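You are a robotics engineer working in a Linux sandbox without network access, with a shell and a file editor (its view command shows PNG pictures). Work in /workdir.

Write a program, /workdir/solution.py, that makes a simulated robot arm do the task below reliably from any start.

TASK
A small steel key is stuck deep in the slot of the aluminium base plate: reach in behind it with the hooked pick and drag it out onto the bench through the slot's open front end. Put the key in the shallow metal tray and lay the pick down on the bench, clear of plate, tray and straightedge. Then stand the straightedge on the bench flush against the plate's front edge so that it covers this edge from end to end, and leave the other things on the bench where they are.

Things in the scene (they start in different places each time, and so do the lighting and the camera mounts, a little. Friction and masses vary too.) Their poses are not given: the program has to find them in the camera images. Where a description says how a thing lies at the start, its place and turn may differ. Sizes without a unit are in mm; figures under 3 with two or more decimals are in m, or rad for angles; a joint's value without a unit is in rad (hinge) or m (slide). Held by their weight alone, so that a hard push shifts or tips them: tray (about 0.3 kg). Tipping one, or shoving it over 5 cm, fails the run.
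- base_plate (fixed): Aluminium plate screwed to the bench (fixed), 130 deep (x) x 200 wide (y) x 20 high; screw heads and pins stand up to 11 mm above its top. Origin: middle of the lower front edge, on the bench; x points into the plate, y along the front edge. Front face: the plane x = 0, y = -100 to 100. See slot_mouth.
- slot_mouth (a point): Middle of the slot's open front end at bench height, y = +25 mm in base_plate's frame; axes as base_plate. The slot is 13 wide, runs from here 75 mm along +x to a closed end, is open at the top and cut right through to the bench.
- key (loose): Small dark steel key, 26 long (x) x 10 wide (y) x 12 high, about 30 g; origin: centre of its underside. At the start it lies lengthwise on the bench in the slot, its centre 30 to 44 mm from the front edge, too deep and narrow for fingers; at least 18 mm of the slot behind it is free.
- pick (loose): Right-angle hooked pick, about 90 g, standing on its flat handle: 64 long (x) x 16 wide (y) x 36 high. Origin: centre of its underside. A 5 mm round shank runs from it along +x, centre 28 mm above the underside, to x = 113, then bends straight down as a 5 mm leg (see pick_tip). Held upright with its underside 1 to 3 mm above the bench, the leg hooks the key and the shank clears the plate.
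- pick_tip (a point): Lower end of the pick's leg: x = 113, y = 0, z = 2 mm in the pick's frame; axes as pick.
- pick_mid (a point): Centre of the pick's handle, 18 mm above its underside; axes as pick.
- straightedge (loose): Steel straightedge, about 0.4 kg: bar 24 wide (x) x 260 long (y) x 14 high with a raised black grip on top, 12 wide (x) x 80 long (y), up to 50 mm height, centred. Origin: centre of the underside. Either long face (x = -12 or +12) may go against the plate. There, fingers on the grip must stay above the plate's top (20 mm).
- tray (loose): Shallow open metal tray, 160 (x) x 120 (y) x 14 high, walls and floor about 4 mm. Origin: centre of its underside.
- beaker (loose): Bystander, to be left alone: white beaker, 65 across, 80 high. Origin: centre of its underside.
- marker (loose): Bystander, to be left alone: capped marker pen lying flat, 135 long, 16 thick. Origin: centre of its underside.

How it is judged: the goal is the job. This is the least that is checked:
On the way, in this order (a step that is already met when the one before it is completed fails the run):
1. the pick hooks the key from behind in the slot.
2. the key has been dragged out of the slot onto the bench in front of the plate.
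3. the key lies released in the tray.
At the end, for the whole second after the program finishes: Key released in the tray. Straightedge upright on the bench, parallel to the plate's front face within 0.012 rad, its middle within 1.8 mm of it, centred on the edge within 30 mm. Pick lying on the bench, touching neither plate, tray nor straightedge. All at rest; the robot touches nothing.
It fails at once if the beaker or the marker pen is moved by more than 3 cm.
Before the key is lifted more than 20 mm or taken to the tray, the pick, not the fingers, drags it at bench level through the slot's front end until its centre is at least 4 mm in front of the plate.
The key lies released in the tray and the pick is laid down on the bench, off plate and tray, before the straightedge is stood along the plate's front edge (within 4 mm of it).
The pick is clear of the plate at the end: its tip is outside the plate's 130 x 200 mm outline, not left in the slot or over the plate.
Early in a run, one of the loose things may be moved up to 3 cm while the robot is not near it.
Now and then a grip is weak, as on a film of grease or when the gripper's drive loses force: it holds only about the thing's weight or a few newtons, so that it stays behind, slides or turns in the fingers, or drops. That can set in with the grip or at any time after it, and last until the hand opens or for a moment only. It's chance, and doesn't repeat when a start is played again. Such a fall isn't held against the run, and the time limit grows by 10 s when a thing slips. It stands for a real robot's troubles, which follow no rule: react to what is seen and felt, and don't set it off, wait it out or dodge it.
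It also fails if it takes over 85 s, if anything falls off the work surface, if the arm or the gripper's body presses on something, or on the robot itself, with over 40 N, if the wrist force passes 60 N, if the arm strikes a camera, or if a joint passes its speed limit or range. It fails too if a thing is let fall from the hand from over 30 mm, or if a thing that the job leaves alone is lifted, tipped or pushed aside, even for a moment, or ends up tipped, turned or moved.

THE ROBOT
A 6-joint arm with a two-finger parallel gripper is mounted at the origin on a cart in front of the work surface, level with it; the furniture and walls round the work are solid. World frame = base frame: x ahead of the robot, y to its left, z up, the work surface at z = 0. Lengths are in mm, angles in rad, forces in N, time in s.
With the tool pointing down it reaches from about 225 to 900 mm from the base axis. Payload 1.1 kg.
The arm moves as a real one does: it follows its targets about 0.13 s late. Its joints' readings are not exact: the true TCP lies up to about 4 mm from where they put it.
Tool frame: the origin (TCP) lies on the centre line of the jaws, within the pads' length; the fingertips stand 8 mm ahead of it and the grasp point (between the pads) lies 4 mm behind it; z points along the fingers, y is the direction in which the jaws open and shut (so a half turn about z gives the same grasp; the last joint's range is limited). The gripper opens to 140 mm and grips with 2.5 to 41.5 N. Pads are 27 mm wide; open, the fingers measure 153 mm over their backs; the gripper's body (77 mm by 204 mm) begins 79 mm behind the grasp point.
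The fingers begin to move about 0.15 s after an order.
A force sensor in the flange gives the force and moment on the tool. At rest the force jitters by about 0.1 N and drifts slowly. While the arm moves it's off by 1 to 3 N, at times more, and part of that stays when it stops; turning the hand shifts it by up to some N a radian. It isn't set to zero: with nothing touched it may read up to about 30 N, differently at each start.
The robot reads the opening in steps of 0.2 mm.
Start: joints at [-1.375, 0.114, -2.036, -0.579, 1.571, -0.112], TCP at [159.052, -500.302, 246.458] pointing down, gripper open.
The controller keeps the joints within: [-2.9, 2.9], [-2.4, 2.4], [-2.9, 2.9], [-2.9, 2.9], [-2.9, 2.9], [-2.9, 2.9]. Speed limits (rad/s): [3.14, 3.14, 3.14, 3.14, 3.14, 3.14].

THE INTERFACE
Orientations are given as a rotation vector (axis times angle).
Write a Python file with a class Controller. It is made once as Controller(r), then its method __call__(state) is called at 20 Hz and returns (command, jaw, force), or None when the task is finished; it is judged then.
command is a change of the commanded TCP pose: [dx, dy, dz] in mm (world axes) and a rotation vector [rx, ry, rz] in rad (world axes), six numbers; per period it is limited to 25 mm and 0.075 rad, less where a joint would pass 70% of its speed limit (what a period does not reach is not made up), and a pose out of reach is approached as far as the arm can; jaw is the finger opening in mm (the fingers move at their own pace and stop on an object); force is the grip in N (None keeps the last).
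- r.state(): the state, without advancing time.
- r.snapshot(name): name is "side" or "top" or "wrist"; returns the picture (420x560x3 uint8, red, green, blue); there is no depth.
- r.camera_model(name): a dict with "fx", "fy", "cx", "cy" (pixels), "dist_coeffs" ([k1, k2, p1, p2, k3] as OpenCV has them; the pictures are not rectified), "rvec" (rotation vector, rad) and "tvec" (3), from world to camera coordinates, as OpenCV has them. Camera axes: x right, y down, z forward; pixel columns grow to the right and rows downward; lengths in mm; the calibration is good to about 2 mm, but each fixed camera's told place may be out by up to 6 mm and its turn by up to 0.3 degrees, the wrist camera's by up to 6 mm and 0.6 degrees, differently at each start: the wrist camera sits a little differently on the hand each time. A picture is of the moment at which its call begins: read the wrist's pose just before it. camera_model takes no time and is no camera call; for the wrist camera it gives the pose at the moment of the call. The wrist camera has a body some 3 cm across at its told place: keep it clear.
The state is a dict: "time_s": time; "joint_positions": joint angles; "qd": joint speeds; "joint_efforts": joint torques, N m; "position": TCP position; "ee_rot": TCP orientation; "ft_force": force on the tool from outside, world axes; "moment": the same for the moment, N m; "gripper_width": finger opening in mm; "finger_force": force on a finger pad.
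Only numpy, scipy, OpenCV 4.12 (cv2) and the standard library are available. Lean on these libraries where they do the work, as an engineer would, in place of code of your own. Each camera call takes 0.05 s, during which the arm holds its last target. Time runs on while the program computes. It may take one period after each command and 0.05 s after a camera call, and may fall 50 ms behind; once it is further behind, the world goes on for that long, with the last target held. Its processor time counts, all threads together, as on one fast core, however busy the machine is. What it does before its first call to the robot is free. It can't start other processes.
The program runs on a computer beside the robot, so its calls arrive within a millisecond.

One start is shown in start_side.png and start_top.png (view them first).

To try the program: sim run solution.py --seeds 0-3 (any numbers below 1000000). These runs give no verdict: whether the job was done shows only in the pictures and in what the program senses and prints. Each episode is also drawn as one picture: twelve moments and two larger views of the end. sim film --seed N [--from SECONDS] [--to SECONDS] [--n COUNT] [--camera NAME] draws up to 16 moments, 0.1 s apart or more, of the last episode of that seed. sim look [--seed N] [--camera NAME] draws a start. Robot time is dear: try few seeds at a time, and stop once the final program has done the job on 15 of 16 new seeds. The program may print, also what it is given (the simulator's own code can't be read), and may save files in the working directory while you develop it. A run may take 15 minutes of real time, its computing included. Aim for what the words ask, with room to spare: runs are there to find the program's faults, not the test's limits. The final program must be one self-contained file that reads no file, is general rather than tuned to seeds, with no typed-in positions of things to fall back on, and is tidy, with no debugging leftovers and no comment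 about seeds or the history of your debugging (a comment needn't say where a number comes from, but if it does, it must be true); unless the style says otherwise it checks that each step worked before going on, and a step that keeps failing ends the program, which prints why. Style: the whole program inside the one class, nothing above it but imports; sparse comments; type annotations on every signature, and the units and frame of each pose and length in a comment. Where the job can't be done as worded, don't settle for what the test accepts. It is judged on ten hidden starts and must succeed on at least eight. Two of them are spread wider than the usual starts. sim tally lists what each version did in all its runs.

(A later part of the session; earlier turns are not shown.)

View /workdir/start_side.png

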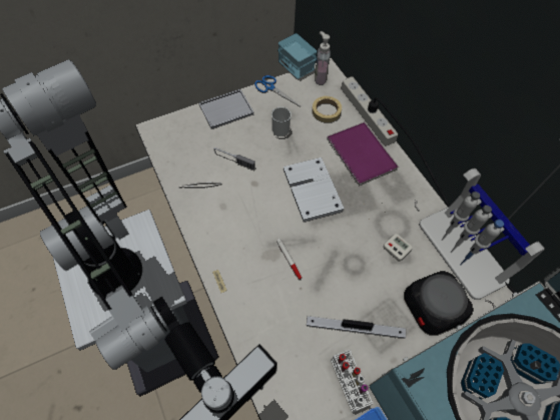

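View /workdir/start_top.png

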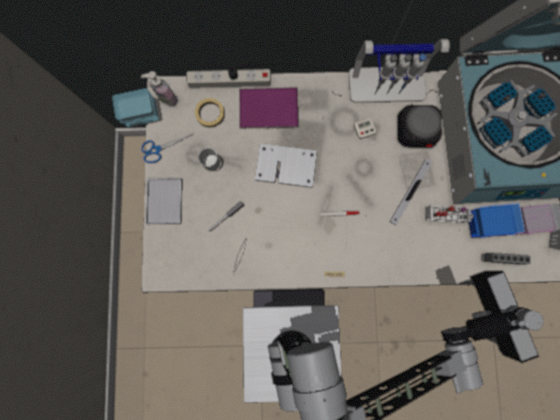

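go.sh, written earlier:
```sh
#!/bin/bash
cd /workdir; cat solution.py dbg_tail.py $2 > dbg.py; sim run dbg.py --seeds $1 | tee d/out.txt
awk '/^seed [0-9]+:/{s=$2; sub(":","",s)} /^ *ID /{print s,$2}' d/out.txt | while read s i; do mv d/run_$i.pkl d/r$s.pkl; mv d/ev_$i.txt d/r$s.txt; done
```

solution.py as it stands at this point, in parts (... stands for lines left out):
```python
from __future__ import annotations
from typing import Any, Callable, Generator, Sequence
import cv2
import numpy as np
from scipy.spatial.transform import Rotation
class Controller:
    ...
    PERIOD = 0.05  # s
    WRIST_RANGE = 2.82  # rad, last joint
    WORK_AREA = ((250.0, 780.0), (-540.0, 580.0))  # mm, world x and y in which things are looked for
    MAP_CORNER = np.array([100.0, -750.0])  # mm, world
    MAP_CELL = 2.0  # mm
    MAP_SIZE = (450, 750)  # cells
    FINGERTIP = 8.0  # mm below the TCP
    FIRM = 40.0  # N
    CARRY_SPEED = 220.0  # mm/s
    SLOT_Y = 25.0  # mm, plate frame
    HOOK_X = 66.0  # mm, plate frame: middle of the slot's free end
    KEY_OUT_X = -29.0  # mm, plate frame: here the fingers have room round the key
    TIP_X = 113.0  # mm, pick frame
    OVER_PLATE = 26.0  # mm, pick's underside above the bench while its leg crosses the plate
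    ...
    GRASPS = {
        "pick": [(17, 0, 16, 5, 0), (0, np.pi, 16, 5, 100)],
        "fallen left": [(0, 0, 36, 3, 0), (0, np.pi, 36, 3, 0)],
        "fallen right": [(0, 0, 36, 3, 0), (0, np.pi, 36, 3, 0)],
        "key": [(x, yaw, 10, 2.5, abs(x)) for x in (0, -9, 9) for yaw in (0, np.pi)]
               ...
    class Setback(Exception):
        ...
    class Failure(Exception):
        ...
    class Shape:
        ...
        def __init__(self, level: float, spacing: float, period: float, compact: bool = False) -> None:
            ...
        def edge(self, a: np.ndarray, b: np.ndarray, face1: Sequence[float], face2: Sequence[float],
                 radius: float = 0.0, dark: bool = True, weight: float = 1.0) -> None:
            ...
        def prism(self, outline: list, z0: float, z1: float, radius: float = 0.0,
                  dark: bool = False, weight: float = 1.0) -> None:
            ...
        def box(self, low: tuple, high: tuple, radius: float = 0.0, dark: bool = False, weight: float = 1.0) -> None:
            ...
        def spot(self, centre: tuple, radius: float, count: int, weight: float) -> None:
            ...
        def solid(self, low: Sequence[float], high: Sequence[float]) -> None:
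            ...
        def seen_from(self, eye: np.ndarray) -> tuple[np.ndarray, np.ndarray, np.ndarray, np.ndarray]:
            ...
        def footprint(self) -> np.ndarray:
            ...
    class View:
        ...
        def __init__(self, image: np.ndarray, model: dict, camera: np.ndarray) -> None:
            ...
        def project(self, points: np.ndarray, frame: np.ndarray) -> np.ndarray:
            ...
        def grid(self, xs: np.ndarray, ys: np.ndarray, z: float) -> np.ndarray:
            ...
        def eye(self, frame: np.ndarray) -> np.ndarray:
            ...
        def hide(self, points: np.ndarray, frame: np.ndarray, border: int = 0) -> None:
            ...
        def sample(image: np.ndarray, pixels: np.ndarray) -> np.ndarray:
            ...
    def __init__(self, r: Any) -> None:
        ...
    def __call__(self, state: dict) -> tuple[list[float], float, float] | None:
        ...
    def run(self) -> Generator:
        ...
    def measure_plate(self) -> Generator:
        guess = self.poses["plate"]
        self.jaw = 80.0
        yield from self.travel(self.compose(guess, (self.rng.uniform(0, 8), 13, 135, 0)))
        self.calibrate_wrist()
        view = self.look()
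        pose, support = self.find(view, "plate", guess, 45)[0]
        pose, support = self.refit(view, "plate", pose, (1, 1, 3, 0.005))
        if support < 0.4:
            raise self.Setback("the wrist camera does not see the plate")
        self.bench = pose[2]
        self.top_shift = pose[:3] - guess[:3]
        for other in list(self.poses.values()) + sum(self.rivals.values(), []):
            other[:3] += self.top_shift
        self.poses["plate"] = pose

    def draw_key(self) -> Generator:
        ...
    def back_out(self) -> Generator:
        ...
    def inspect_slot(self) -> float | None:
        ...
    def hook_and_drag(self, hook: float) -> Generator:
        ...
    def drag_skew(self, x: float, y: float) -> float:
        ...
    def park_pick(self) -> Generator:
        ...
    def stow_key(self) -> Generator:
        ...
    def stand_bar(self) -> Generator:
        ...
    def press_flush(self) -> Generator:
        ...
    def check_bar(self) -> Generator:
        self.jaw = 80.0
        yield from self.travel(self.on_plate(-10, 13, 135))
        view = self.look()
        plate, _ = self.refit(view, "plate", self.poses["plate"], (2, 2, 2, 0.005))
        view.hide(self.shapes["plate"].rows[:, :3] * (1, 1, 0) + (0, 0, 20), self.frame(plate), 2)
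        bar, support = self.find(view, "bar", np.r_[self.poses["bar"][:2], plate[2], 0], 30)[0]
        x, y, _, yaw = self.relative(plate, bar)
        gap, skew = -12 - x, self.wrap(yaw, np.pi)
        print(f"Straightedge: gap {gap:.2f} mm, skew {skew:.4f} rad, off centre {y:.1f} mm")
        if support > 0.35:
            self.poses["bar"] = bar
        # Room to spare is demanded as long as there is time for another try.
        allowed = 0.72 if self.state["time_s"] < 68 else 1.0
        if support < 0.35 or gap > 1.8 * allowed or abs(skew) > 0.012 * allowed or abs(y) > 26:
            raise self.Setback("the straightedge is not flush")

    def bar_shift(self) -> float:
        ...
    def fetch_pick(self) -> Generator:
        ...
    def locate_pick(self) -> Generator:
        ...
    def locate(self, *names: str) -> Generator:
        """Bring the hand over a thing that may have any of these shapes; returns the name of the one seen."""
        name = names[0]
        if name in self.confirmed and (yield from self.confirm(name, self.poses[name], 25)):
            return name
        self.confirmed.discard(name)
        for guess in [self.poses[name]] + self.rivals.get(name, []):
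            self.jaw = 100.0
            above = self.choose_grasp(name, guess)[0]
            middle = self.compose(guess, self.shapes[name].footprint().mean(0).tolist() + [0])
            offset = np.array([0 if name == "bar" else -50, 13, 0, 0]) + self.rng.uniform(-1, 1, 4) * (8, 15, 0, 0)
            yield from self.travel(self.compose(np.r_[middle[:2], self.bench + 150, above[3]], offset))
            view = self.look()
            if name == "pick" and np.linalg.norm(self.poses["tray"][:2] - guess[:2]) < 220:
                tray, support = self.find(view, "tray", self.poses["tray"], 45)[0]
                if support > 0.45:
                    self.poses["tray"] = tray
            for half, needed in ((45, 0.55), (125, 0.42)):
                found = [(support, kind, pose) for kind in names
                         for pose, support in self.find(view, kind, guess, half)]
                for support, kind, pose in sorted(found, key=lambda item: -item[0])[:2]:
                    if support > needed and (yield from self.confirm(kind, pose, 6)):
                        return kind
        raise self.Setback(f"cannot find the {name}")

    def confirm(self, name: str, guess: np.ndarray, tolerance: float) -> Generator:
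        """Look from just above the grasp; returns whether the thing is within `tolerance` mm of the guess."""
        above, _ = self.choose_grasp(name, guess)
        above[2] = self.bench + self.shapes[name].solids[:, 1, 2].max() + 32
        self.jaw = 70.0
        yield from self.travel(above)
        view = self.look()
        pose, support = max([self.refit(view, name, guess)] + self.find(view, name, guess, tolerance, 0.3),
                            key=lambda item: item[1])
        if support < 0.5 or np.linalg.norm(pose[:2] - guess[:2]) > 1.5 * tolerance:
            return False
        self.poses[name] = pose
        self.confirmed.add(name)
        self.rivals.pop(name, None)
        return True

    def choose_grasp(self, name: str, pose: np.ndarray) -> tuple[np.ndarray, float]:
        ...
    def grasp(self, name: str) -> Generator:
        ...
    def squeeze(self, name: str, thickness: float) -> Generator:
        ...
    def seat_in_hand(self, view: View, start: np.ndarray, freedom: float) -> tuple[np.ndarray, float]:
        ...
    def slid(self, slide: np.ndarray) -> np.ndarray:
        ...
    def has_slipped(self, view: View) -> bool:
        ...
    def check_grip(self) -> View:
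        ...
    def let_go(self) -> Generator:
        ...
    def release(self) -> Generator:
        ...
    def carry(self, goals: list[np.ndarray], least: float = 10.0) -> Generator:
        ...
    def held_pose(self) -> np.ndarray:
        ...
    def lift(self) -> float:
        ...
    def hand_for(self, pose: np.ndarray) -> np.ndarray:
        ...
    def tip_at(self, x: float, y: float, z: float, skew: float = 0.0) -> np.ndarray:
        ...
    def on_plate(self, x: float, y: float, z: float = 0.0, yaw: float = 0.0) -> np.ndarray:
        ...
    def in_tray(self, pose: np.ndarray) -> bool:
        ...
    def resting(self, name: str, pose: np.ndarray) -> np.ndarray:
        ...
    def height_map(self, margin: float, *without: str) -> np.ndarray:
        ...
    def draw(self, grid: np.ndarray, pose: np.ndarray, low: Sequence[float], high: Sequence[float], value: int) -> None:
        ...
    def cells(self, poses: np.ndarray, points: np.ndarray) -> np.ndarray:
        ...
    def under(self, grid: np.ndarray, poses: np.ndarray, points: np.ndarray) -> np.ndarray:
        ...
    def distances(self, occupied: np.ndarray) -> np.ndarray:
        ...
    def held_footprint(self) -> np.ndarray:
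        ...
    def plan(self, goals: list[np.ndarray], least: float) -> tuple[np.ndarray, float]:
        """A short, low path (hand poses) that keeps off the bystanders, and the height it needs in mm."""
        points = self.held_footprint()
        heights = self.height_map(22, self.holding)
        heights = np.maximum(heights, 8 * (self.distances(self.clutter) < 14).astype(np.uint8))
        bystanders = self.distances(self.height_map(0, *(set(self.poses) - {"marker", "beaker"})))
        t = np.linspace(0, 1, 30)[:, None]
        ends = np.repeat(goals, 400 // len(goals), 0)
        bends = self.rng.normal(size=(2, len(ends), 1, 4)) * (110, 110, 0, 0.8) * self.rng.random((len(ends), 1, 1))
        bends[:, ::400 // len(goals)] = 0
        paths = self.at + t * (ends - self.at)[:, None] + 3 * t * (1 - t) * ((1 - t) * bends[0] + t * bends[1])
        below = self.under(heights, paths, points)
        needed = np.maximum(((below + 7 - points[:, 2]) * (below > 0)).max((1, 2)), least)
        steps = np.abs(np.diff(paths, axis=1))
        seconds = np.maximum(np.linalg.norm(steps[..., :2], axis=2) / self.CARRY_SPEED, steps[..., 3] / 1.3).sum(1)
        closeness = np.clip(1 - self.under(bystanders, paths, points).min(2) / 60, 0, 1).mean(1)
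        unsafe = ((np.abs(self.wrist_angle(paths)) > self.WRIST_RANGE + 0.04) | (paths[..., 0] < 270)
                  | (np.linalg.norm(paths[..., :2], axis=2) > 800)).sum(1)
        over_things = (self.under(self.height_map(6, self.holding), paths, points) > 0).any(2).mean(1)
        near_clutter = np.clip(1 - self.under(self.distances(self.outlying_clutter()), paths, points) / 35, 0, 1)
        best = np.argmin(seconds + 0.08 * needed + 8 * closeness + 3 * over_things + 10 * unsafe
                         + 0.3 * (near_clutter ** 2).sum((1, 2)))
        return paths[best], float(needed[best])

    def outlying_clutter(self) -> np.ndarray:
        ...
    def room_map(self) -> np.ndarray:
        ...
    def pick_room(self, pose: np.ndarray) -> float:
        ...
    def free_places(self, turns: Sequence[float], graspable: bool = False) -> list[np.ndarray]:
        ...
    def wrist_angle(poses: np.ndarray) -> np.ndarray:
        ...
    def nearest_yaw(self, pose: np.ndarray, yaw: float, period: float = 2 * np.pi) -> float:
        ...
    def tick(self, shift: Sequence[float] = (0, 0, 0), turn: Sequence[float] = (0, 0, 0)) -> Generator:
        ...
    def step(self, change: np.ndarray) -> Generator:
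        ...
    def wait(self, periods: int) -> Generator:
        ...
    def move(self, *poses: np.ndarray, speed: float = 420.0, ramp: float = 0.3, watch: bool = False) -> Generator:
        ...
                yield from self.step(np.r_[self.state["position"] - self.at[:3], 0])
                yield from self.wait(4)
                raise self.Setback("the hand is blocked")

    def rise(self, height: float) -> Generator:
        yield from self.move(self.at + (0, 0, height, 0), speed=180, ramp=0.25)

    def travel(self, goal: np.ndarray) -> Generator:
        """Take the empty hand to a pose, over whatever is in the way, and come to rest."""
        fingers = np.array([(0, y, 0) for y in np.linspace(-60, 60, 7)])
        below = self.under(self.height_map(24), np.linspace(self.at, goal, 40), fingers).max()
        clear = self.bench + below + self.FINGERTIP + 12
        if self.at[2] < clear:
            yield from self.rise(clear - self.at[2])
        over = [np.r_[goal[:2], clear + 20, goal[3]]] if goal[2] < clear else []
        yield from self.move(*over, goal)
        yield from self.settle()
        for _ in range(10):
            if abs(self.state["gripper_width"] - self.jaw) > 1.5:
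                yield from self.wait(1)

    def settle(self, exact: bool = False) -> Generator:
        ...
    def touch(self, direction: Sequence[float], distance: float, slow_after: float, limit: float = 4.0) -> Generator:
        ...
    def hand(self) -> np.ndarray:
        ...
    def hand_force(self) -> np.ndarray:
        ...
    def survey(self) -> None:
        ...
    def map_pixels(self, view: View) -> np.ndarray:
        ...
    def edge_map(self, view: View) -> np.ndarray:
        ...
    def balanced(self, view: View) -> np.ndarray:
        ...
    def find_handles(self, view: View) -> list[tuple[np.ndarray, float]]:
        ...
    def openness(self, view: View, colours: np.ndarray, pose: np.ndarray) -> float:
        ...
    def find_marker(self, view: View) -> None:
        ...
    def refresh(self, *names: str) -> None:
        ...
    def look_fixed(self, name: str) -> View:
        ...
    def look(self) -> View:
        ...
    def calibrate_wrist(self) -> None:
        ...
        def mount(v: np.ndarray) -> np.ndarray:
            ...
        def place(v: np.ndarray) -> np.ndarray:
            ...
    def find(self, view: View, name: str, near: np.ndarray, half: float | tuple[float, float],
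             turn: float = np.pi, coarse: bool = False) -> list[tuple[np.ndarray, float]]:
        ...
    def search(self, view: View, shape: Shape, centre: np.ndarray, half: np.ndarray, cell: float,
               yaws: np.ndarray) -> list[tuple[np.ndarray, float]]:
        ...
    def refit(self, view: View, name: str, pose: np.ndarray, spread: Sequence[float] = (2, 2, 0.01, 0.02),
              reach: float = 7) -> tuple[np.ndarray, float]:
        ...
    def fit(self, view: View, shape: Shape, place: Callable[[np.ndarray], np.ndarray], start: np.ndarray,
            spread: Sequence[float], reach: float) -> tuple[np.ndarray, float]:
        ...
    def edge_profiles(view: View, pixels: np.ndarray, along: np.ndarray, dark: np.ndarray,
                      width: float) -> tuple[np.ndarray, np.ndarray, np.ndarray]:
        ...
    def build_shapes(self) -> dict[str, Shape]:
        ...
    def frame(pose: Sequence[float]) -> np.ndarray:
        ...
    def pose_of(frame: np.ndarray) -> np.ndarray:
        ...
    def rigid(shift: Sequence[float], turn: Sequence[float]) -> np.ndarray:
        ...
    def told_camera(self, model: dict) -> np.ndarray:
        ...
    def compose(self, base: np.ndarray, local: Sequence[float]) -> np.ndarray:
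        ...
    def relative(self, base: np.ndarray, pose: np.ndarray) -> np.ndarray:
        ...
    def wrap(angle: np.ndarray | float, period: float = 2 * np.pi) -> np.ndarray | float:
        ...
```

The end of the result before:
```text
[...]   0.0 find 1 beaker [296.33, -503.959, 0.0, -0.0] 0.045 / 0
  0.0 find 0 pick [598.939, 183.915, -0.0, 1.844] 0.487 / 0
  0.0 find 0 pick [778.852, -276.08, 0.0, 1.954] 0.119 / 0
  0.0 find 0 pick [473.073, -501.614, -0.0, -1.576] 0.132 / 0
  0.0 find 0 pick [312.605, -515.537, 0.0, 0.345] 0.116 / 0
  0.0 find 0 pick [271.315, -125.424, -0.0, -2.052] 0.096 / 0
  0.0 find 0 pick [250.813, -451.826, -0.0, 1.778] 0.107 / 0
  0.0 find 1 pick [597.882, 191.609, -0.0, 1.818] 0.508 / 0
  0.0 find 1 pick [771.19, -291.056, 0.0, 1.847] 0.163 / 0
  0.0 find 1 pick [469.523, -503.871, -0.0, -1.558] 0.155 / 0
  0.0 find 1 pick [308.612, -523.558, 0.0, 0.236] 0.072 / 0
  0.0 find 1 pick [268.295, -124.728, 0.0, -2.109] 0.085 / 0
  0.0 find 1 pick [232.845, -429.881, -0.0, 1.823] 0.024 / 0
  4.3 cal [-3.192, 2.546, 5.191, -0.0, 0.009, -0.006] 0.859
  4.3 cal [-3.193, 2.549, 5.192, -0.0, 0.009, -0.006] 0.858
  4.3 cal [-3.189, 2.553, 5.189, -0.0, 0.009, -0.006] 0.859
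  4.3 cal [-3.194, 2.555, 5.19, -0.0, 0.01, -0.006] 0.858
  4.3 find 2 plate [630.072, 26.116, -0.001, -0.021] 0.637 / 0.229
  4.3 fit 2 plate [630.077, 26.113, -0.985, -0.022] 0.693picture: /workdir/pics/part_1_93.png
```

```bash
cd /workdir && cat t_top2.py cmp.py; ls *.pkl *.npy 2>/dev/null; python3 - <<'E'
import pickle,numpy as np
sh,log,ev=pickle.load(open('/workdir/d/r88.pkl','rb'))
for s in sh:
    if s['k']=='w': print(np.round(np.linalg.solve(s['hand'],s['cam']),2)); break
w=[(round(l[0]['time_s'],2),l[3],round(float(l[0]['gripper_width']),1),round(float(l[0]['position'][2]))) for l in log]
print(w[:160])
E
```

View /workdir/pics/film_18_88.png

View /workdir/pics/film_18_6.png

```text
import pickle,cv2,numpy as np,time,sys
from solution import Controller as C
from multiprocessing import Pool
S=pickle.load(open('d/probe.pkl','rb'))[0]; CM=pickle.load(open('d/cams.pkl','rb'))
class Rb:
    def __init__(s,k): s.k=k
    def state(s): return S[0][1]
    def camera_model(s,n): return S[2][2] if n=='wrist' else CM[n,s.k]
    def snapshot(s,n): return cv2.imread(f'looks/{n}_{s.k}.png')[...,::-1]
def one(s):
    r=Rb(s); c=C(r); t=time.process_time(); c.survey(); t=time.process_time()-t; v=c.look_fixed('top')
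    o=cv2.resize(r.snapshot('top')[...,::-1],None,fx=1.5,fy=1.5)
    for (n,p),col in zip(list(c.poses.items())[::-1],((255,255,0),(0,0,255),(255,0,0),(0,200,255),(255,0,255),(0,200,0))[::-1]):
        F=c.frame(p)
        for q in v.project(c.shapes[n].seen_from(v.eye(F))[0],F): o[int(q[1]*1.5+.75):int(q[1]*1.5+2.75),int(q[0]*1.5+.75):int(q[0]*1.5+2.75)]=col
    for k,p in enumerate(c.rivals['pick']): cv2.putText(o,str(k+2),tuple((v.project(np.zeros((1,3)),c.frame(p))[0]*1.5).astype(int)),0,.5,(0,128,0),1)
    o=o[140:440,190:700].copy(); cv2.putText(o,str(s),(5,20),0,.7,(0,0,0),2); return cv2.resize(o,None,fx=.7,fy=.7,interpolation=cv2.INTER_AREA),t,c.poses
R=Pool(4).map(one,range(96)); ims=[r[0] for r in R]; print(np.mean([r[1] for r in R])); pickle.dump([r[2] for r in R],open('d/poses.pkl','wb'))
for k in (0,1): cv2.imwrite(f'm{k}.png',np.vstack([np.hstack(ims[i:i+6]) for i in range(48*k,48*k+48,6)]))
import pickle,numpy as np
A=pickle.load(open('d/poses0.pkl','rb'));B=pickle.load(open('d/poses.pkl','rb'))
for s,(a,b) in enumerate(zip(A,B)):
    for n in a:
        if n not in b or np.linalg.norm(a[n][:2]-b[n][:2])>12: print(s,n,a[n].round(1),b.get(n,np.zeros(1)).round(1))
for n in B[0]: P=np.array([b[n] for b in B if n in b]); print(n,len(P),P.min(0).round(1),P.max(0).round(1))
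[[ 1.0000e-02 -9.7000e-01 -2.5000e-01  6.9370e+01]
 [-1.0000e+00 -1.0000e-02 -0.0000e+00 -1.3830e+01]
 [ 0.0000e+00  2.5000e-01 -9.7000e-01  1.6556e+02]
 [ 0.0000e+00  0.0000e+00  0.0000e+00  1.0000e+00]]
[(0.0, 80.0, 139.7, 246), (2.01, 80.0, 139.7, 246), (2.06, 80.0, 139.7, 247), (2.11, 80.0, 139.7, 247), (2.16, 80.0, 134.9, 246), (2.21, 80.0, 126.2, 244), (2.26, 80.0, 116.0, 241), (2.31, 80.0, 105.4, 239), (2.36, 80.0, 94.6, 235), (2.41, 80.0, 85.5, 232), (2.46, 80.0, 81.8, 228), (2.51, 80.0, 80.7, 225), (2.56, 80.0, 80.3, 221), (2.61, 80.0, 80.1, 217), (2.66, 80.0, 80.1, 214), (2.71, 80.0, 80.1, 211), (2.76, 80.0, 80.1, 207), (2.81, 80.0, 80.1, 203), (2.86, 80.0, 80.1, 200), (2.91, 80.0, 80.1, 196), (2.96, 80.0, 80.1, 192), (3.01, 80.0, 80.1, 188), (3.06, 80.0, 80.1, 184), (3.11, 80.0, 80.1, 180), (3.16, 80.0, 80.1, 177), (3.21, 80.0, 80.1, 173), (3.26, 80.0, 80.1, 169), (3.31, 80.0, 80.1, 165), (3.36, 80.0, 80.1, 162), (3.41, 80.0, 80.1, 158), (3.46, 80.0, 80.1, 154), (3.51, 80.0, 80.1, 151), (3.56, 80.0, 80.1, 147), (3.61, 80.0, 80.1, 144), (3.66, 80.0, 80.1, 141), (3.71, 80.0, 80.1, 138), (3.76, 80.0, 80.1, 137), (3.81, 80.0, 80.1, 136), (3.86, 80.0, 80.1, 135), (3.91, 80.0, 80.1, 136), (3.96, 80.0, 80.1, 136), (4.33, 100.0, 80.1, 135), (4.38, 100.0, 80.1, 135), (4.42, 100.0, 80.1, 135), (4.47, 100.0, 84.7, 135), (4.53, 100.0, 93.2, 135), (4.58, 100.0, 97.7, 135), (4.62, 100.0, 99.2, 135), (4.67, 100.0, 99.8, 136), (4.72, 100.0, 100.0, 136), (4.78, 100.0, 100.0, 137), (4.83, 100.0, 100.0, 137), (4.88, 100.0, 100.0, 138), (4.92, 100.0, 100.0, 138), (4.97, 100.0, 100.0, 138), (5.03, 100.0, 100.0, 139), (5.08, 100.0, 100.0, 139), (5.12, 100.0, 100.0, 140), (5.17, 100.0, 100.0, 140), (5.22, 100.0, 100.0, 140), (5.28, 100.0, 100.0, 141), (5.33, 100.0, 100.0, 141), (5.38, 100.0, 100.0, 142), (5.42, 100.0, 100.0, 142), (5.47, 100.0, 100.0, 142), (5.53, 100.0, 100.0, 143), (5.58, 100.0, 100.0, 143), (5.62, 100.0, 100.0, 144), (5.67, 100.0, 100.0, 144), (5.72, 100.0, 100.0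, 144), (5.78, 100.0, 100.0, 145), (5.83, 100.0, 100.0, 145), (5.88, 100.0, 100.0, 146), (5.92, 100.0, 100.0, 146), (5.97, 100.0, 100.0, 147), (6.03, 100.0, 100.0, 147), (6.08, 100.0, 100.0, 147), (6.12, 100.0, 100.0, 147), (6.17, 100.0, 100.0, 148), (6.22, 100.0, 100.0, 148), (6.28, 100.0, 100.0, 149), (6.33, 100.0, 100.0, 149), (6.38, 100.0, 100.0, 149), (6.42, 100.0, 100.0, 149), (6.47, 100.0, 100.0, 149), (6.53, 100.0, 100.0, 149), (6.58, 100.0, 100.0, 149), (6.62, 100.0, 100.0, 149), (6.67, 100.0, 100.0, 149), (6.96, 70.0, 100.0, 149), (7.01, 70.0, 100.0, 149), (7.06, 70.0, 100.0, 147), (7.11, 70.0, 95.3, 142), (7.16, 70.0, 86.5, 134), (7.21, 70.0, 77.0, 122), (7.26, 70.0, 72.4, 108), (7.31, 70.0, 70.8, 94), (7.36, 70.0, 70.3, 82), (7.41, 70.0, 70.1, 73), (7.46, 70.0, 70.1, 68), (7.51, 70.0, 70.1, 66), (7.56, 70.0, 70.1, 66), (7.61, 70.0, 70.1, 66), (7.66, 70.0, 70.1, 66), (7.76, 29, 70.1, 67), (7.81, 29, 70.1, 67), (7.86, 29, 70.1, 67), (7.91, 29, 65.2, 67), (7.96, 29, 56.5, 67), (8.01, 29, 46.3, 67), (8.06, 29, 36.3, 67), (8.11, 29, 31.5, 67), (8.16, 29, 29.9, 66), (8.21, 29, 29.3, 66), (8.26, 29, 29.1, 66), (8.31, 29, 28.9, 65), (8.36, 29, 28.9, 64), (8.41, 29, 28.9, 61), (8.46, 29, 28.9, 58), (8.51, 29, 28.9, 53), (8.56, 29, 28.9, 48), (8.61, 29, 28.9, 42), (8.66, 29, 28.9, 36), (8.71, 29, 28.9, 31), (8.76, 29, 28.9, 25), (8.81, 29, 28.9, 21), (8.86, 29, 28.9, 18), (8.91, 29, 28.9, 16), (8.96, 29, 28.9, 15), (9.01, 29, 28.9, 15), (9.06, 29, 28.9, 15), (9.11, 29, 28.9, 15), (9.16, 29, 28.9, 15), (9.21, 29, 28.9, 15), (9.26, 29, 28.9, 14), (9.31, 29, 28.9, 14), (9.36, 29, 28.9, 13), (9.41, 29, 28.9, 13), (9.46, 29, 28.9, 12), (9.51, 29, 28.9, 12), (9.56, 29, 28.9, 12), (9.61, 0.0, 28.9, 12), (9.66, 0.0, 28.9, 12), (9.71, 0.0, 28.9, 12), (9.76, 0.0, 24.3, 12), (9.81, 0.0, 16.0, 12), (9.86, 0.0, 16.0, 12), (9.91, 0.0, 16.0, 12), (9.96, 0.0, 15.8, 12), (10.01, 0.0, 15.8, 12), (10.06, 0.0, 15.8, 12), (10.11, 0.0, 15.8, 12), (10.47, 0.0, 15.8, 12), (10.52, 0.0, 15.8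, 12), (10.57, 0.0, 15.8, 12), (10.62, 0.0, 15.8, 14), (10.67, 0.0, 15.8, 17), (10.72, 0.0, 15.8, 20), (10.77, 0.0, 15.8, 21), (10.87, 0.0, 15.8, 21)]
```

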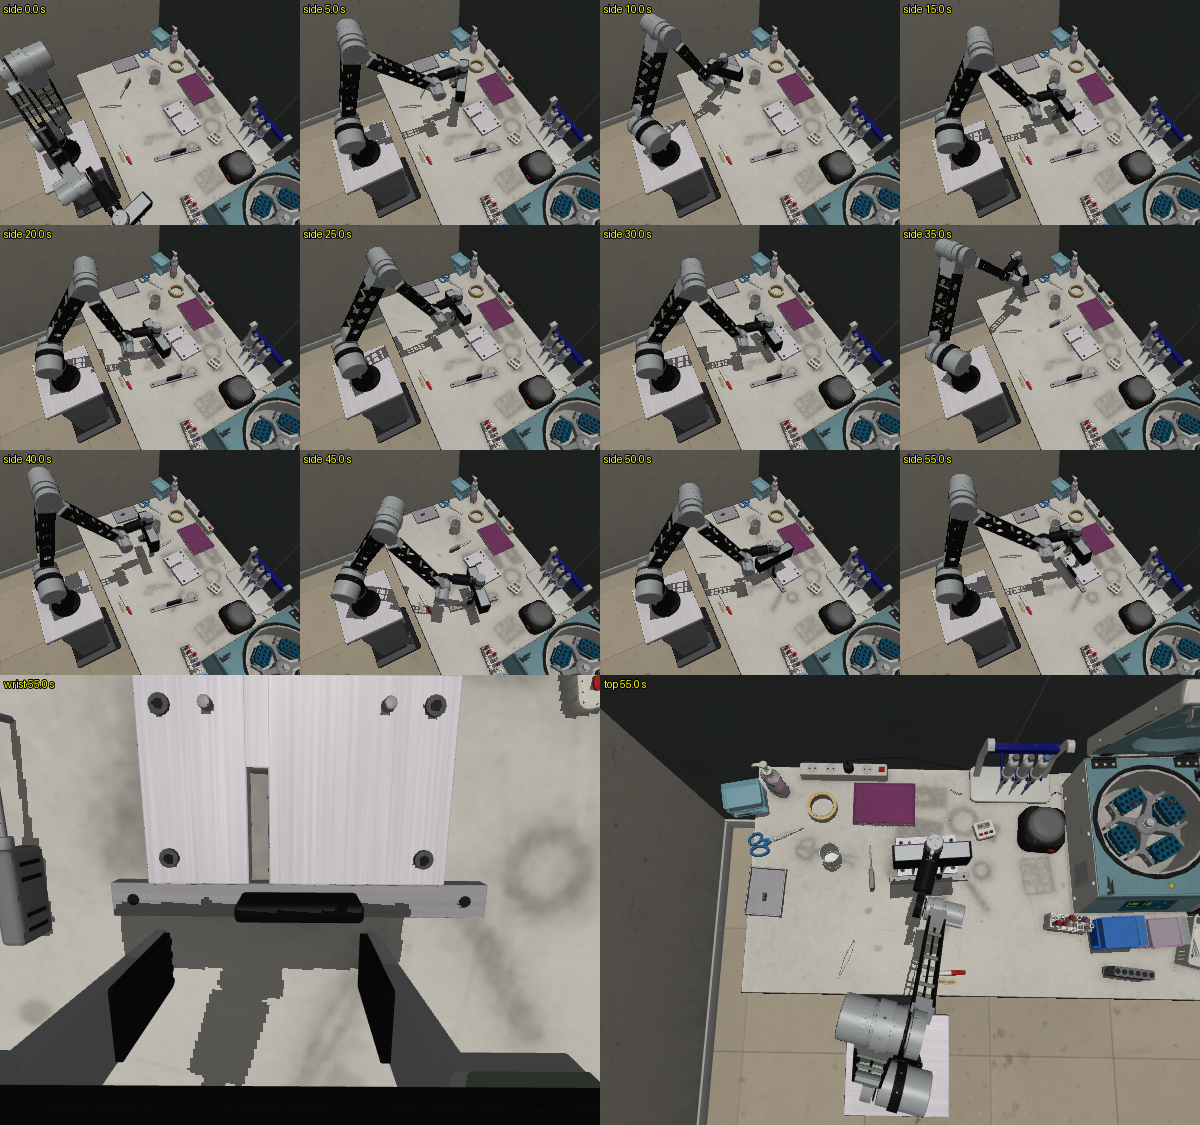

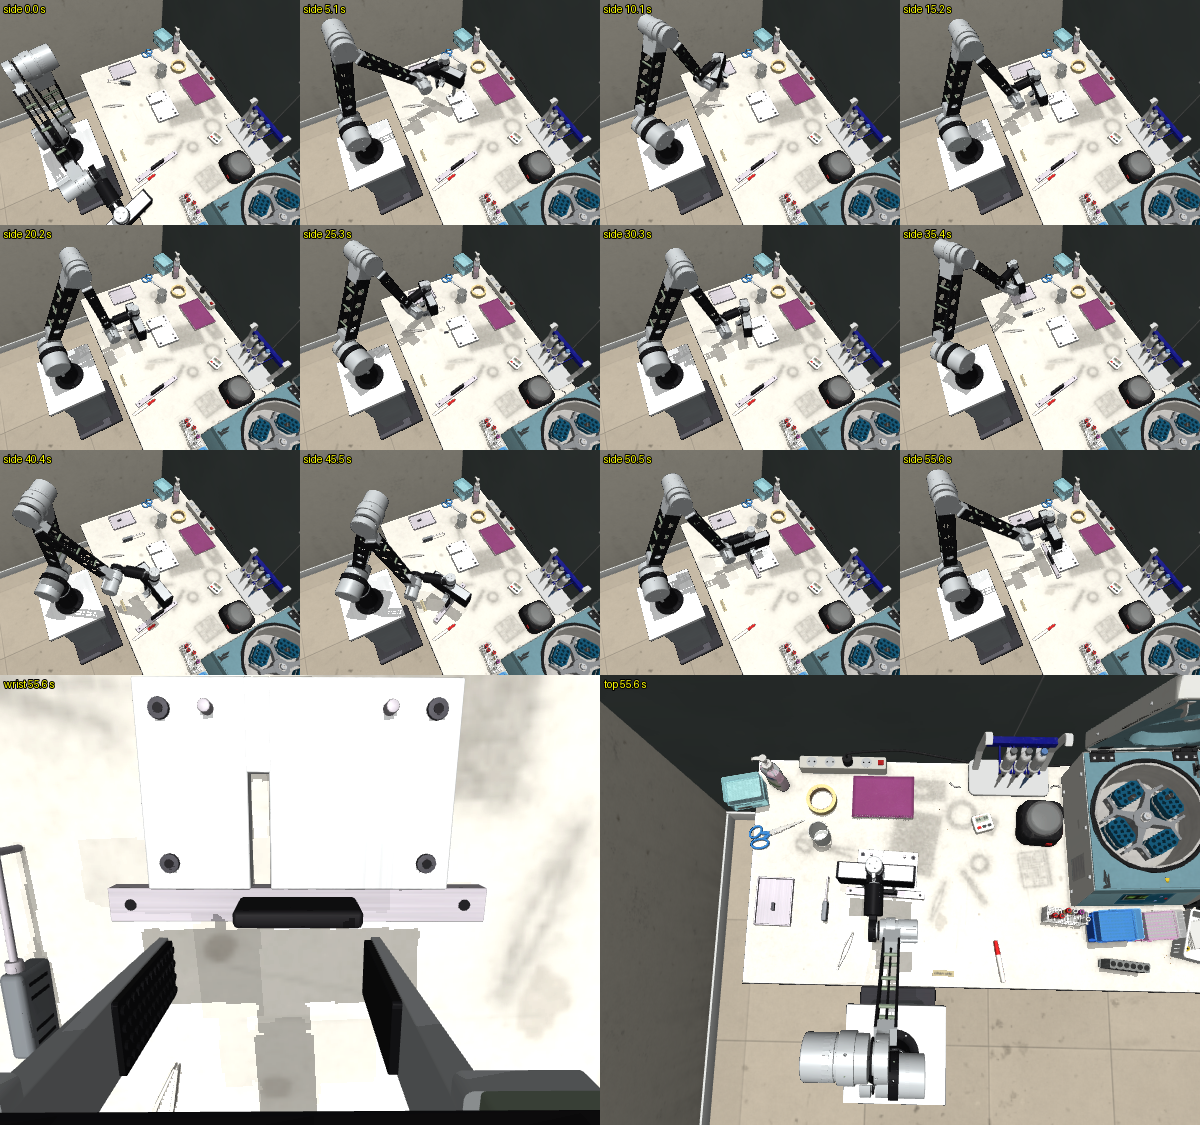

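```bash
cd /workdir && python3 - <<'E'
import pickle,numpy as np
from solution import Controller as C
c=C.__new__(C); S=c.build_shapes()
P=pickle.load(open('d/poses.pkl','rb'))
def rectd(pose,lo,hi,p):
    q=c.relative(pose,p)[:2]; return np.linalg.norm(np.maximum(0,np.maximum(np.array(lo)-q,q-np.array(hi))))-32.5
for n,lo,hi in (('pick',(-32,0),(115,0)),('pick',(3,-8),(31,8)),('tray',(-80,-60),(80,60)),('plate',(0,-100),(130,100)),('plate',(-24,-130),(0,130)),('bar',(-12,-130),(12,130))):
    d=np.array([rectd(p[n],lo,hi,p['beaker']) for p in P]); i=np.argsort(d)[:7]; print(n,lo,hi,[(int(k),round(d[k])) for k in i])
E
```

```text
pick (-32, 0) (115, 0) [(44, 37), (17, 37), (68, 38), (23, 41), (63, 43), (93, 44), (28, 53)]
pick (3, -8) (31, 8) [(93, 37), (63, 52), (23, 54), (46, 71), (19, 76), (74, 82), (37, 84)]
tray (-80, -60) (80, 60) [(70, 23), (85, 37), (81, 40), (20, 40), (51, 45), (42, 53), (60, 55)]
plate (0, -100) (130, 100) [(8, 27), (82, 29), (68, 30), (61, 33), (7, 43), (74, 45), (45, 45)]
plate (-24, -130) (0, 130) [(45, 24), (8, 28), (68, 48), (19, 51), (20, 52), (24, 60), (13, 61)]
bar (-12, -130) (12, 130) [(73, 230), (33, 305), (82, 317), (67, 324), (24, 328), (9, 336), (5, 343)]
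```

```bash
cd /workdir && python3 - <<'E'
s=open('solution.py').read()
def rep(a,b):
    global s
    assert s.count(a)==1,a
    s=s.replace(a,b)
rep('''        self.jaw = 80.0
        yield from self.travel(self.compose(guess, (self.rng.uniform(0, 8), 13, 135, 0)))
''','''        yield from self.travel(self.compose(guess, (self.rng.uniform(0, 8), 13, 135, 0)), 80)
''')
rep('''        self.jaw = 80.0
        yield from self.travel(self.on_plate(-10, 13, 135))
''','''        yield from self.travel(self.on_plate(-10, 13, 135), 80)
''')
rep('''            self.jaw = 100.0
''','')
rep('''self.bench + 150, above[3]], offset))
            view = self.look()
            if name == "pick" and np.linalg.norm(self.poses["tray"][:2] - guess[:2]) < 220:
                tray, support = self.find(view, "tray", self.poses["tray"], 45)[0]
                if support > 0.45:
                    self.poses["tray"] = tray
''','''self.bench + 150, above[3]], offset), 100)
            view = self.look()
            for other, reach in (("tray", 220), ("beaker", 160)):
                if name == "pick" and np.linalg.norm(self.poses[other][:2] - guess[:2]) < reach:
                    pose, support = self.find(view, other, self.poses[other], 45)[0]
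                    if support > 0.45:
                        self.poses[other] = pose
''')
rep('''        self.jaw = 70.0
        yield from self.travel(above)
''','''        yield from self.travel(above, 70)
''')
rep('''    def travel(self, goal: np.ndarray) -> Generator:
        """Take the empty hand to a pose, over whatever is in the way, and come to rest."""
        fingers = np.array([(0, y, 0) for y in np.linspace(-60, 60, 7)])
        below = self.under(self.height_map(24), np.linspace(self.at, goal, 40), fingers).max()
        clear = self.bench + below + self.FINGERTIP + 12
        if self.at[2] < clear:
            yield from self.rise(clear - self.at[2])
''','''    def travel(self, goal: np.ndarray, jaw: float) -> Generator:
        """Take the empty hand, `jaw` mm open, to a pose or as low over it as is safe, and come to rest."""
        heights = self.height_map(26)
        fingers = np.outer(np.linspace(-1, 1, 7), (0, max(jaw, self.jaw) / 2 + 7))
        safe = self.under(heights, np.linspace(self.at, goal, 40), fingers).max(1) + self.bench + self.FINGERTIP + 12
        goal, clear = np.r_[goal[:2], max(goal[2], safe[-1]), goal[3]], safe.max()
        if self.at[2] < clear:
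            yield from self.rise(clear - self.at[2])
        self.jaw = jaw
''')
rep('''        closeness = np.clip(1 - self.under(bystanders, paths, points).min(2) / 60, 0, 1).mean(1)
''','''        closeness = np.clip(1 - self.under(bystanders, paths, points).min(2) / 60, 0, 1).mean(1)
        # The beaker is tall enough to meet the backs of the fingers.
        beaker = self.distances(self.height_map(0, *(set(self.poses) - {"beaker"})))
        grazing = np.maximum(0, 40 - self.under(beaker, paths, points).min((1, 2)))
''')
rep('''                         + 0.3 * (near_clutter''','''                         + 0.4 * grazing + 0.3 * (near_clutter''')
open('solution.py','w').write(s)
E
grep -n "travel(" solution.py; cat t_seat.py | head -30
```

```text
215:        yield from self.travel(self.compose(guess, (self.rng.uniform(0, 8), 13, 135, 0)), 80)
377:        yield from self.travel(self.on_plate(-10, 13, 135), 80)
427:            yield from self.travel(self.compose(np.r_[middle[:2], self.bench + 150, above[3]], offset), 100)
446:        yield from self.travel(above, 70)
775:    def travel(self, goal: np.ndarray, jaw: float) -> Generator:
import sys,pickle,cv2,numpy as np,time
from solution import Controller as C
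np.set_printoptions(precision=2,suppress=True,linewidth=200)
c=C.__new__(C); c.shapes=c.build_shapes(); c.rng=np.random.default_rng(0)
def mkv(s):
    v=C.View(s['im'],dict(fx=s['f'][0],fy=s['f'][1],cx=s['c'][0],cy=s['c'][1],dist_coeffs=[s['k1'],0]),s['cam']); v.free=s['free'].astype(np.float32); return v
P=[(a,0,b,d,0) for a,b,d in [(0,0,0),(0,6,0),(0,9,0),(2,13,0),(-3,13,0),(0,22,0),(6,0,0),(0,0,.08),(0,0,-.08)]]; c.tries=0
for sd in sys.argv[1:]:
    S,L,E=pickle.load(open(f'd/r{sd}.pkl','rb')); groups=[]
    for i,s in enumerate(S):
        if s['k']=='w' and (abs(s['w']-15.8)<.5 or abs(s['w']-11.8)<.5):
            if groups and groups[-1][-1]>=i-2 and s.get('holding',1) and abs(S[groups[-1][-1]]['w']-s['w'])<1: groups[-1].append(i)
            else: groups.append([i])
    for g in groups:
        if len(g)<3 or abs(c.pose_of(S[g[1]]['held'])[3])>3: continue
        c.holding='pick' if S[g[0]]['w']>14 else 'bar'; s=S[g[0]]; c.hand=lambda:s['hand']; v=mkv(s)
        pose,q=c.refit(v,c.holding,c.pose_of(s['hand']@S[g[1]]['held']),(1,1,.01,.005),4); c.held=np.linalg.solve(s['hand'],c.frame(pose)); seat=c.seat_in_hand(v,np.zeros(5),.2)
        res=[];nul=[];t=time.time()
        for i in g[1:]:
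            s=S[i]; v=mkv(s); row=[]
            for p in P: c.seat=(seat[0]+p,seat[1]); row.append(c.has_slipped(v))
            a=c.seat_in_hand(v,seat[0],.01)[1]; b=c.seat_in_hand(v,seat[0],1); nul.append((a,b[1]-a,*np.abs(b[0]-seat[0])*[1,1,1,100,100])); res.append(row)
        print(sd,c.holding,len(g),seat[0],round(seat[1],2),'rate',np.mean(res,0),'null min',np.min(nul,0)[0].round(2),'max',np.max(nul,0)[1:],round((time.time()-t)/len(res)/10,3))
```

```bash
cd /workdir && ./go.sh 93,68; grep -n "beaker\|plan" d/r93.txt | tail -14;  grep -n "beaker\|plan" d/r68.txt | tail -14
```

```text
seed 93: ran (55.28 s, 3.23 s of it while the program computed)
  peaks (forces smoothed over 0.04 s; joint_speed as a share of its limit): {'wrist_N': 11.61, 'joint_speed': 0.44}
  printed:
    Straightedge: gap 0.74 mm, skew 0.0019 rad, off centre -0.2 mm
    Done at 53.8 s
    ID 1827781
seed 68: ran (53.24 s, 3.14 s of it while the program computed)
  peaks (forces smoothed over 0.04 s; joint_speed as a share of its limit): {'wrist_N': 12.26, 'joint_speed': 0.44}
  printed:
    Straightedge: gap 0.66 mm, skew 0.0006 rad, off centre 0.3 mm
    Done at 51.8 s
    ID 1809973
seed 68 drawn, picture: /workdir/pics/film_20_68.png
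seed 93 drawn, picture: /workdir/pics/film_20_93.png
2 run
7:  0.0 find 1 beaker [660.274, 249.53, -0.0, 0.0] 0.498 / 0
8:  0.0 find 1 beaker [766.383, -219.764, -0.0, 0.0] 0.084 / 0
9:  0.0 find 1 beaker [606.032, -278.458, -0.0, 0.0] 0.063 / 0
10:  0.0 find 1 beaker [731.292, -296.725, -0.0, 0.0] 0.146 / 0
11:  0.0 find 1 beaker [690.742, -422.691, -0.0, 0.0] 0.011 / 0
12:  0.0 find 1 beaker [296.312, -504.1, 0.0, -0.0] 0.049 / 0
31:  6.5 find 3 beaker [658.454, 253.703, -1.078, -0.0] 0.601 / 0.229
41: 10.1 find 6 beaker [622.557, 207.146, -1.078, -0.0] 0.229 / 0.205
43: 10.1 plan pick [588.389, 236.485, 11.922, 1.814] [492.588, 123.59, 11.51, 0.339] [505.576, 93.681, 11.125, -0.026] 17.97
61: 21.3 plan pick [565.998, 91.746, 37.125, -0.026] [493.369, 113.017, 37.125, 0.256] [501.998, 171.746, 37.125, 0.474] 23.97
74: 30.0 find 27 beaker [656.46, 252.033, -1.078, -0.0] 0.522 / 0
75: 30.0 plan key [602.739, 54.139, 9.422, -0.176] [560.517, 205.474, 3.991, -0.009] [490.14, 411.871, -1.078, -0.132] 36.467
82: 37.3 find 32 beaker [656.228, 252.142, -1.078, -0.0] 0.507 / 0
91: 43.4 plan bar [341.909, -281.212, 32.923, -0.929] [502.702, -64.638, 32.622, 0.631] [590.777, 27.066, 32.341, 1.551] 22.8
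6:  0.0 find 0 beaker [673.175, 243.688, -0.0, 0.0] 0.342 / 0.332
7:  0.0 find 1 beaker [664.301, 248.697, -0.0, 0.0] 0.397 / 0
8:  0.0 find 1 beaker [766.341, -212.565, -0.0, 0.0] 0.034 / 0
9:  0.0 find 1 beaker [725.642, -284.758, -0.0, 0.0] 0.092 / 0
10:  0.0 find 1 beaker [602.558, 246.604, 0.0, 0.0] 0.083 / 0
11:  0.0 find 1 beaker [699.435, -406.119, -0.0, 0.0] 0.015 / 0
12:  0.0 find 1 beaker [781.552, -435.615, 0.0, -0.0] 0.175 / 0
41:  9.1 find 6 beaker [662.403, 242.96, -0.597, 0.0] 0.403 / 0
43:  9.1 plan pick [495.004, 241.781, 12.403, -0.032] [471.633, 180.533, 12.122, -0.051] [469.271, 133.174, 11.86, 0.051] 13.8
59: 19.4 plan pick [529.68, 136.167, 37.86, 0.051] [480.374, 187.799, 37.86, 0.617] [465.68, 216.167, 37.86, 0.551] 23.97
72: 28.4 find 25 beaker [660.79, 245.424, -0.597, 0.0] 0.328 / 0
73: 28.4 plan key [570.078, 104.854, 9.903, -0.327] [530.509, 209.07, 4.472, -0.247] [455.201, 434.16, -0.597, 0.128] 36.467
80: 35.6 find 30 beaker [662.071, 243.407, -0.597, 0.0] 0.449 / 0
89: 41.8 plan bar [560.864, -308.447, 33.403, 0.96] [561.027, -99.758, 33.166, 1.595] [559.865, 74.818, 32.944, 1.627] 14.8
```

View /workdir/pics/film_20_93.png

```bash
cd /workdir && sim tally | tail -4; sed -n 1,6p d/r68.txt; sed -n 28,45p d/r68.txt
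```

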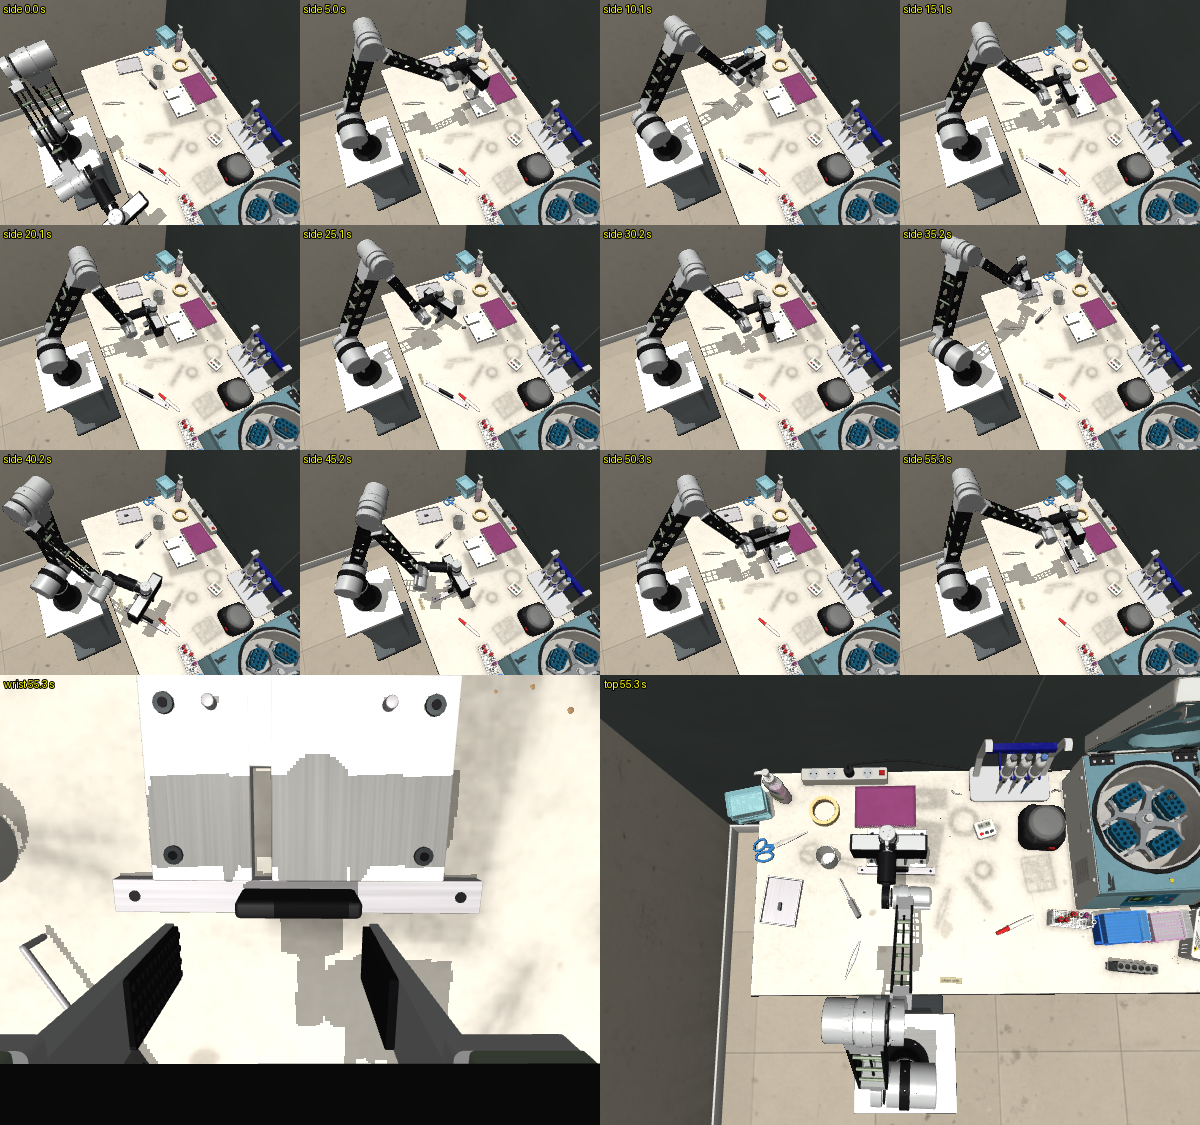

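```text
version 11, dbg.py: 1 runs, on seeds 20; peak wrist force 29 N, highest fall 0 mm, largest shift of a thing to be left alone 0 mm
version 12, dbg.py: 3 runs, on seeds 6,88,93; peak wrist force 68 N, highest fall 0 mm, largest shift of a thing to be left alone 4 mm
version 13, dbg.py: 2 runs, on seeds 68,93; peak wrist force 12 N, highest fall 0 mm, largest shift of a thing to be left alone 0 mm
The program as it stands hasn't run.
  0.0 find 0 marker [459.296, -514.834, 0.0, 1.893] 0.279 / 0
  0.0 find 0 marker [455.256, -267.899, -0.0, -1.468] 0.551 / 0
  0.0 find 0 plate [608.634, 77.603, -0.0, 0.052] 0.566 / 0.459
  0.0 find 0 bar [569.016, -306.845, -0.0, -0.612] 0.412 / 0.209
  0.0 find 0 tray [505.042, 443.664, 0.0, 0.117] 0.416 / 0.227
  0.0 find 0 beaker [673.175, 243.688, -0.0, 0.0] 0.342 / 0.332
  4.2 cal [-1.354, -1.471, -0.654, -0.001, 0.001, -0.002] 0.873
  4.3 find 2 plate [598.966, 75.779, -0.0, 0.056] 0.663 / 0.322
  4.3 fit 2 plate [598.914, 75.809, -0.597, 0.055] 0.685
  5.7 find 3 tray [487.44, 438.457, -0.597, 0.13] 0.444 / 0.347
  5.7 find 3 pick [478.473, 242.135, -0.597, -0.034] 0.73 / 0.423
  6.6 fit 4 pick [477.969, 242.326, -0.597, -0.032] 0.712
  6.6 find 4 pick [478.012, 242.321, -0.597, -0.032] 0.718 / 0
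  8.5 touch None False moved 2.962 lift  z 11.863
  9.1 fit 5 pick [477.805, 242.534, -0.597, -0.027] 0.486
  9.1 fit 5 pick [-0.221, 0.005, -0.632, -0.0, 0.0] 0.511
  9.1 held pick [-16.728, 0.485, -12.457, 0.004] 15.826 39.999
  9.1 find 6 marker [444.307, -270.093, -0.597, -1.343] 0.553 / 0
  9.1 find 6 marker [449.236, -515.506, -0.597, 1.9] 0.272 / 0
  9.1 find 6 beaker [662.403, 242.96, -0.597, 0.0] 0.403 / 0
  9.1 find 6 bar [559.057, -308.586, -0.597, -0.614] 0.447 / 0
  9.1 plan pick [495.004, 241.781, 12.403, -0.032] [471.633, 180.533, 12.122, -0.051] [469.271, 133.174, 11.86, 0.051] 13.8
  9.8    seat 7 False [0.873, -0.026, -0.46, -0.037, -0.0] first 0.511 seated 0.504 gain -0.055
 10.2    seat 8 False [-0.226, -0.018, -1.477, -0.012, -0.0] first 0.511 seated 0.531 gain 0.06
```

```bash
cd /workdir && awk 'length>120{print FNR": "length}' solution.py; sim run solution.py --seeds 1000-1003
```

```text
seed 1000: ran (55.42 s, 3.07 s of it while the program computed)
  peaks (forces smoothed over 0.04 s; joint_speed as a share of its limit): {'wrist_N': 12.28, 'joint_speed': 0.43}
  printed:
    Straightedge: gap 0.83 mm, skew 0.0010 rad, off centre -0.7 mm
    Done at 54.0 s
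seed 1001: ran (54.71 s, 3.06 s of it while the program computed)
  peaks (forces smoothed over 0.04 s; joint_speed as a share of its limit): {'wrist_N': 10.44, 'joint_speed': 0.43}
  printed:
    Straightedge: gap 0.82 mm, skew 0.0022 rad, off centre -2.2 mm
    Done at 53.3 s
seed 1002: ran (53.85 s, 3.15 s of it while the program computed)
  peaks (forces smoothed over 0.04 s; joint_speed as a share of its limit): {'wrist_N': 14.3, 'joint_speed': 0.57}
  printed:
    Straightedge: gap 0.81 mm, skew 0.0032 rad, off centre -0.5 mm
    Done at 52.4 s
seed 1003: ran (68.7 s, 3.3 s of it while the program computed)
  peaks (forces smoothed over 0.04 s; joint_speed as a share of its limit): {'wrist_N': 14.84, 'joint_speed': 0.58}
  printed:
    18.0 s, draw_key: the pick does not reach the bench in the slot
    29.8 s, draw_key: the pick does not reach the bench in the slot
    41.5 s, draw_key: the pick does not reach the bench in the slot
    53.3 s, draw_key: the pick does not reach the bench in the slot
    65.0 s, draw_key: the pick does not reach the bench in the slot
    Stopped at 67.4 s: draw_key keeps failing
seed 1000 drawn, picture: /workdir/pics/film_24_1000.png
seed 1001 drawn, picture: /workdir/pics/film_24_1001.png
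seed 1002 drawn, picture: /workdir/pics/film_24_1002.png
seed 1003 drawn, picture: /workdir/pics/film_24_1003.png
4 run
```

View /workdir/pics/film_24_1003.png

```bash
cd /workdir && sim film --seed 1003 --from 14.5 --to 18.2 --n 6 --camera wrist
```

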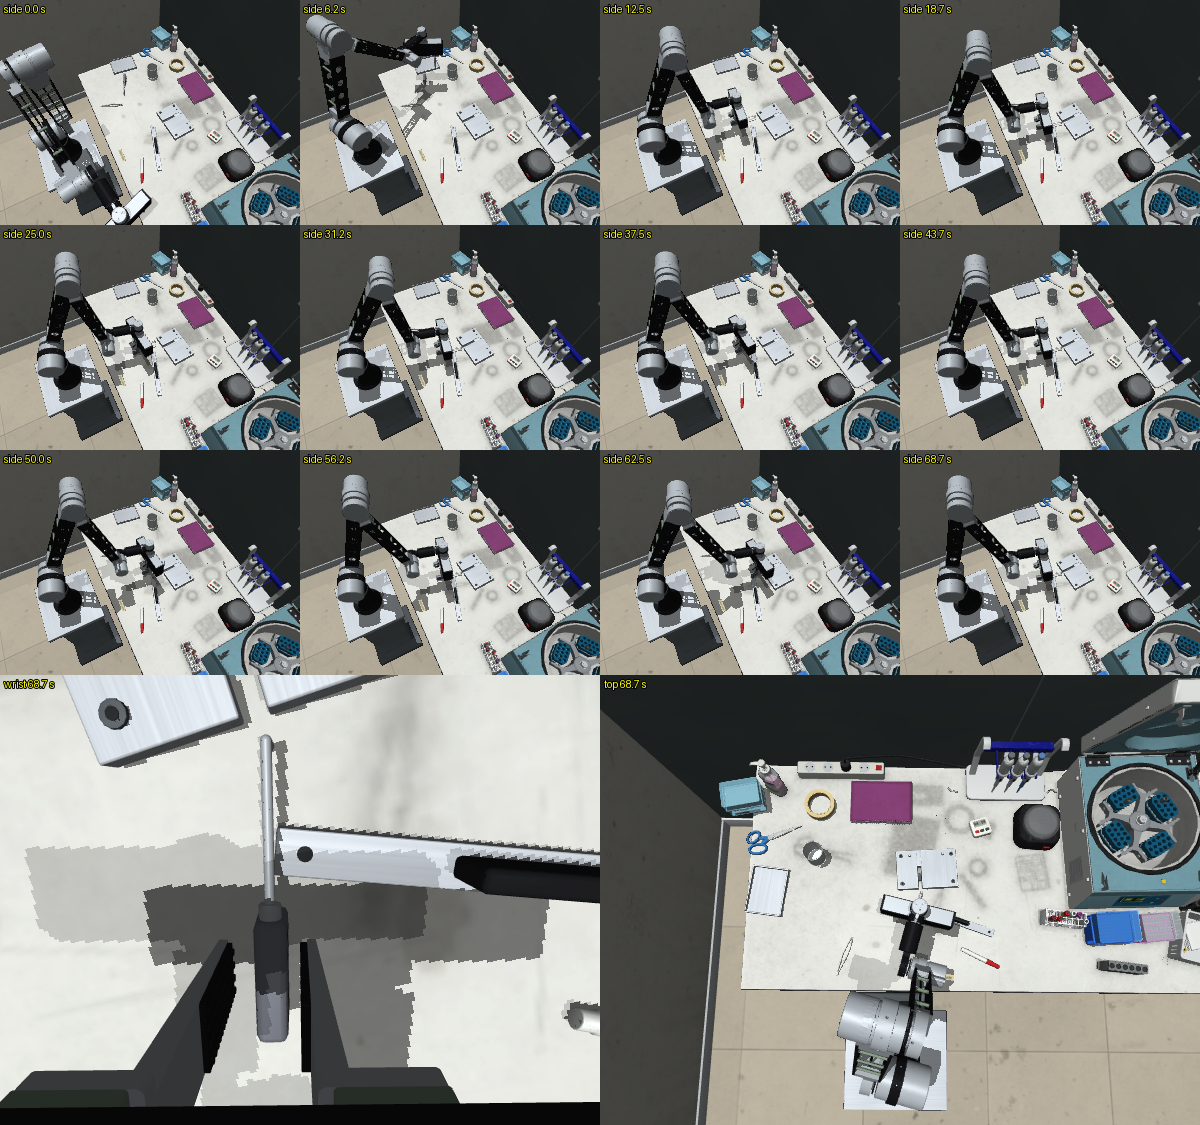

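```text
picture: /workdir/pics/part_2_1003.png
```

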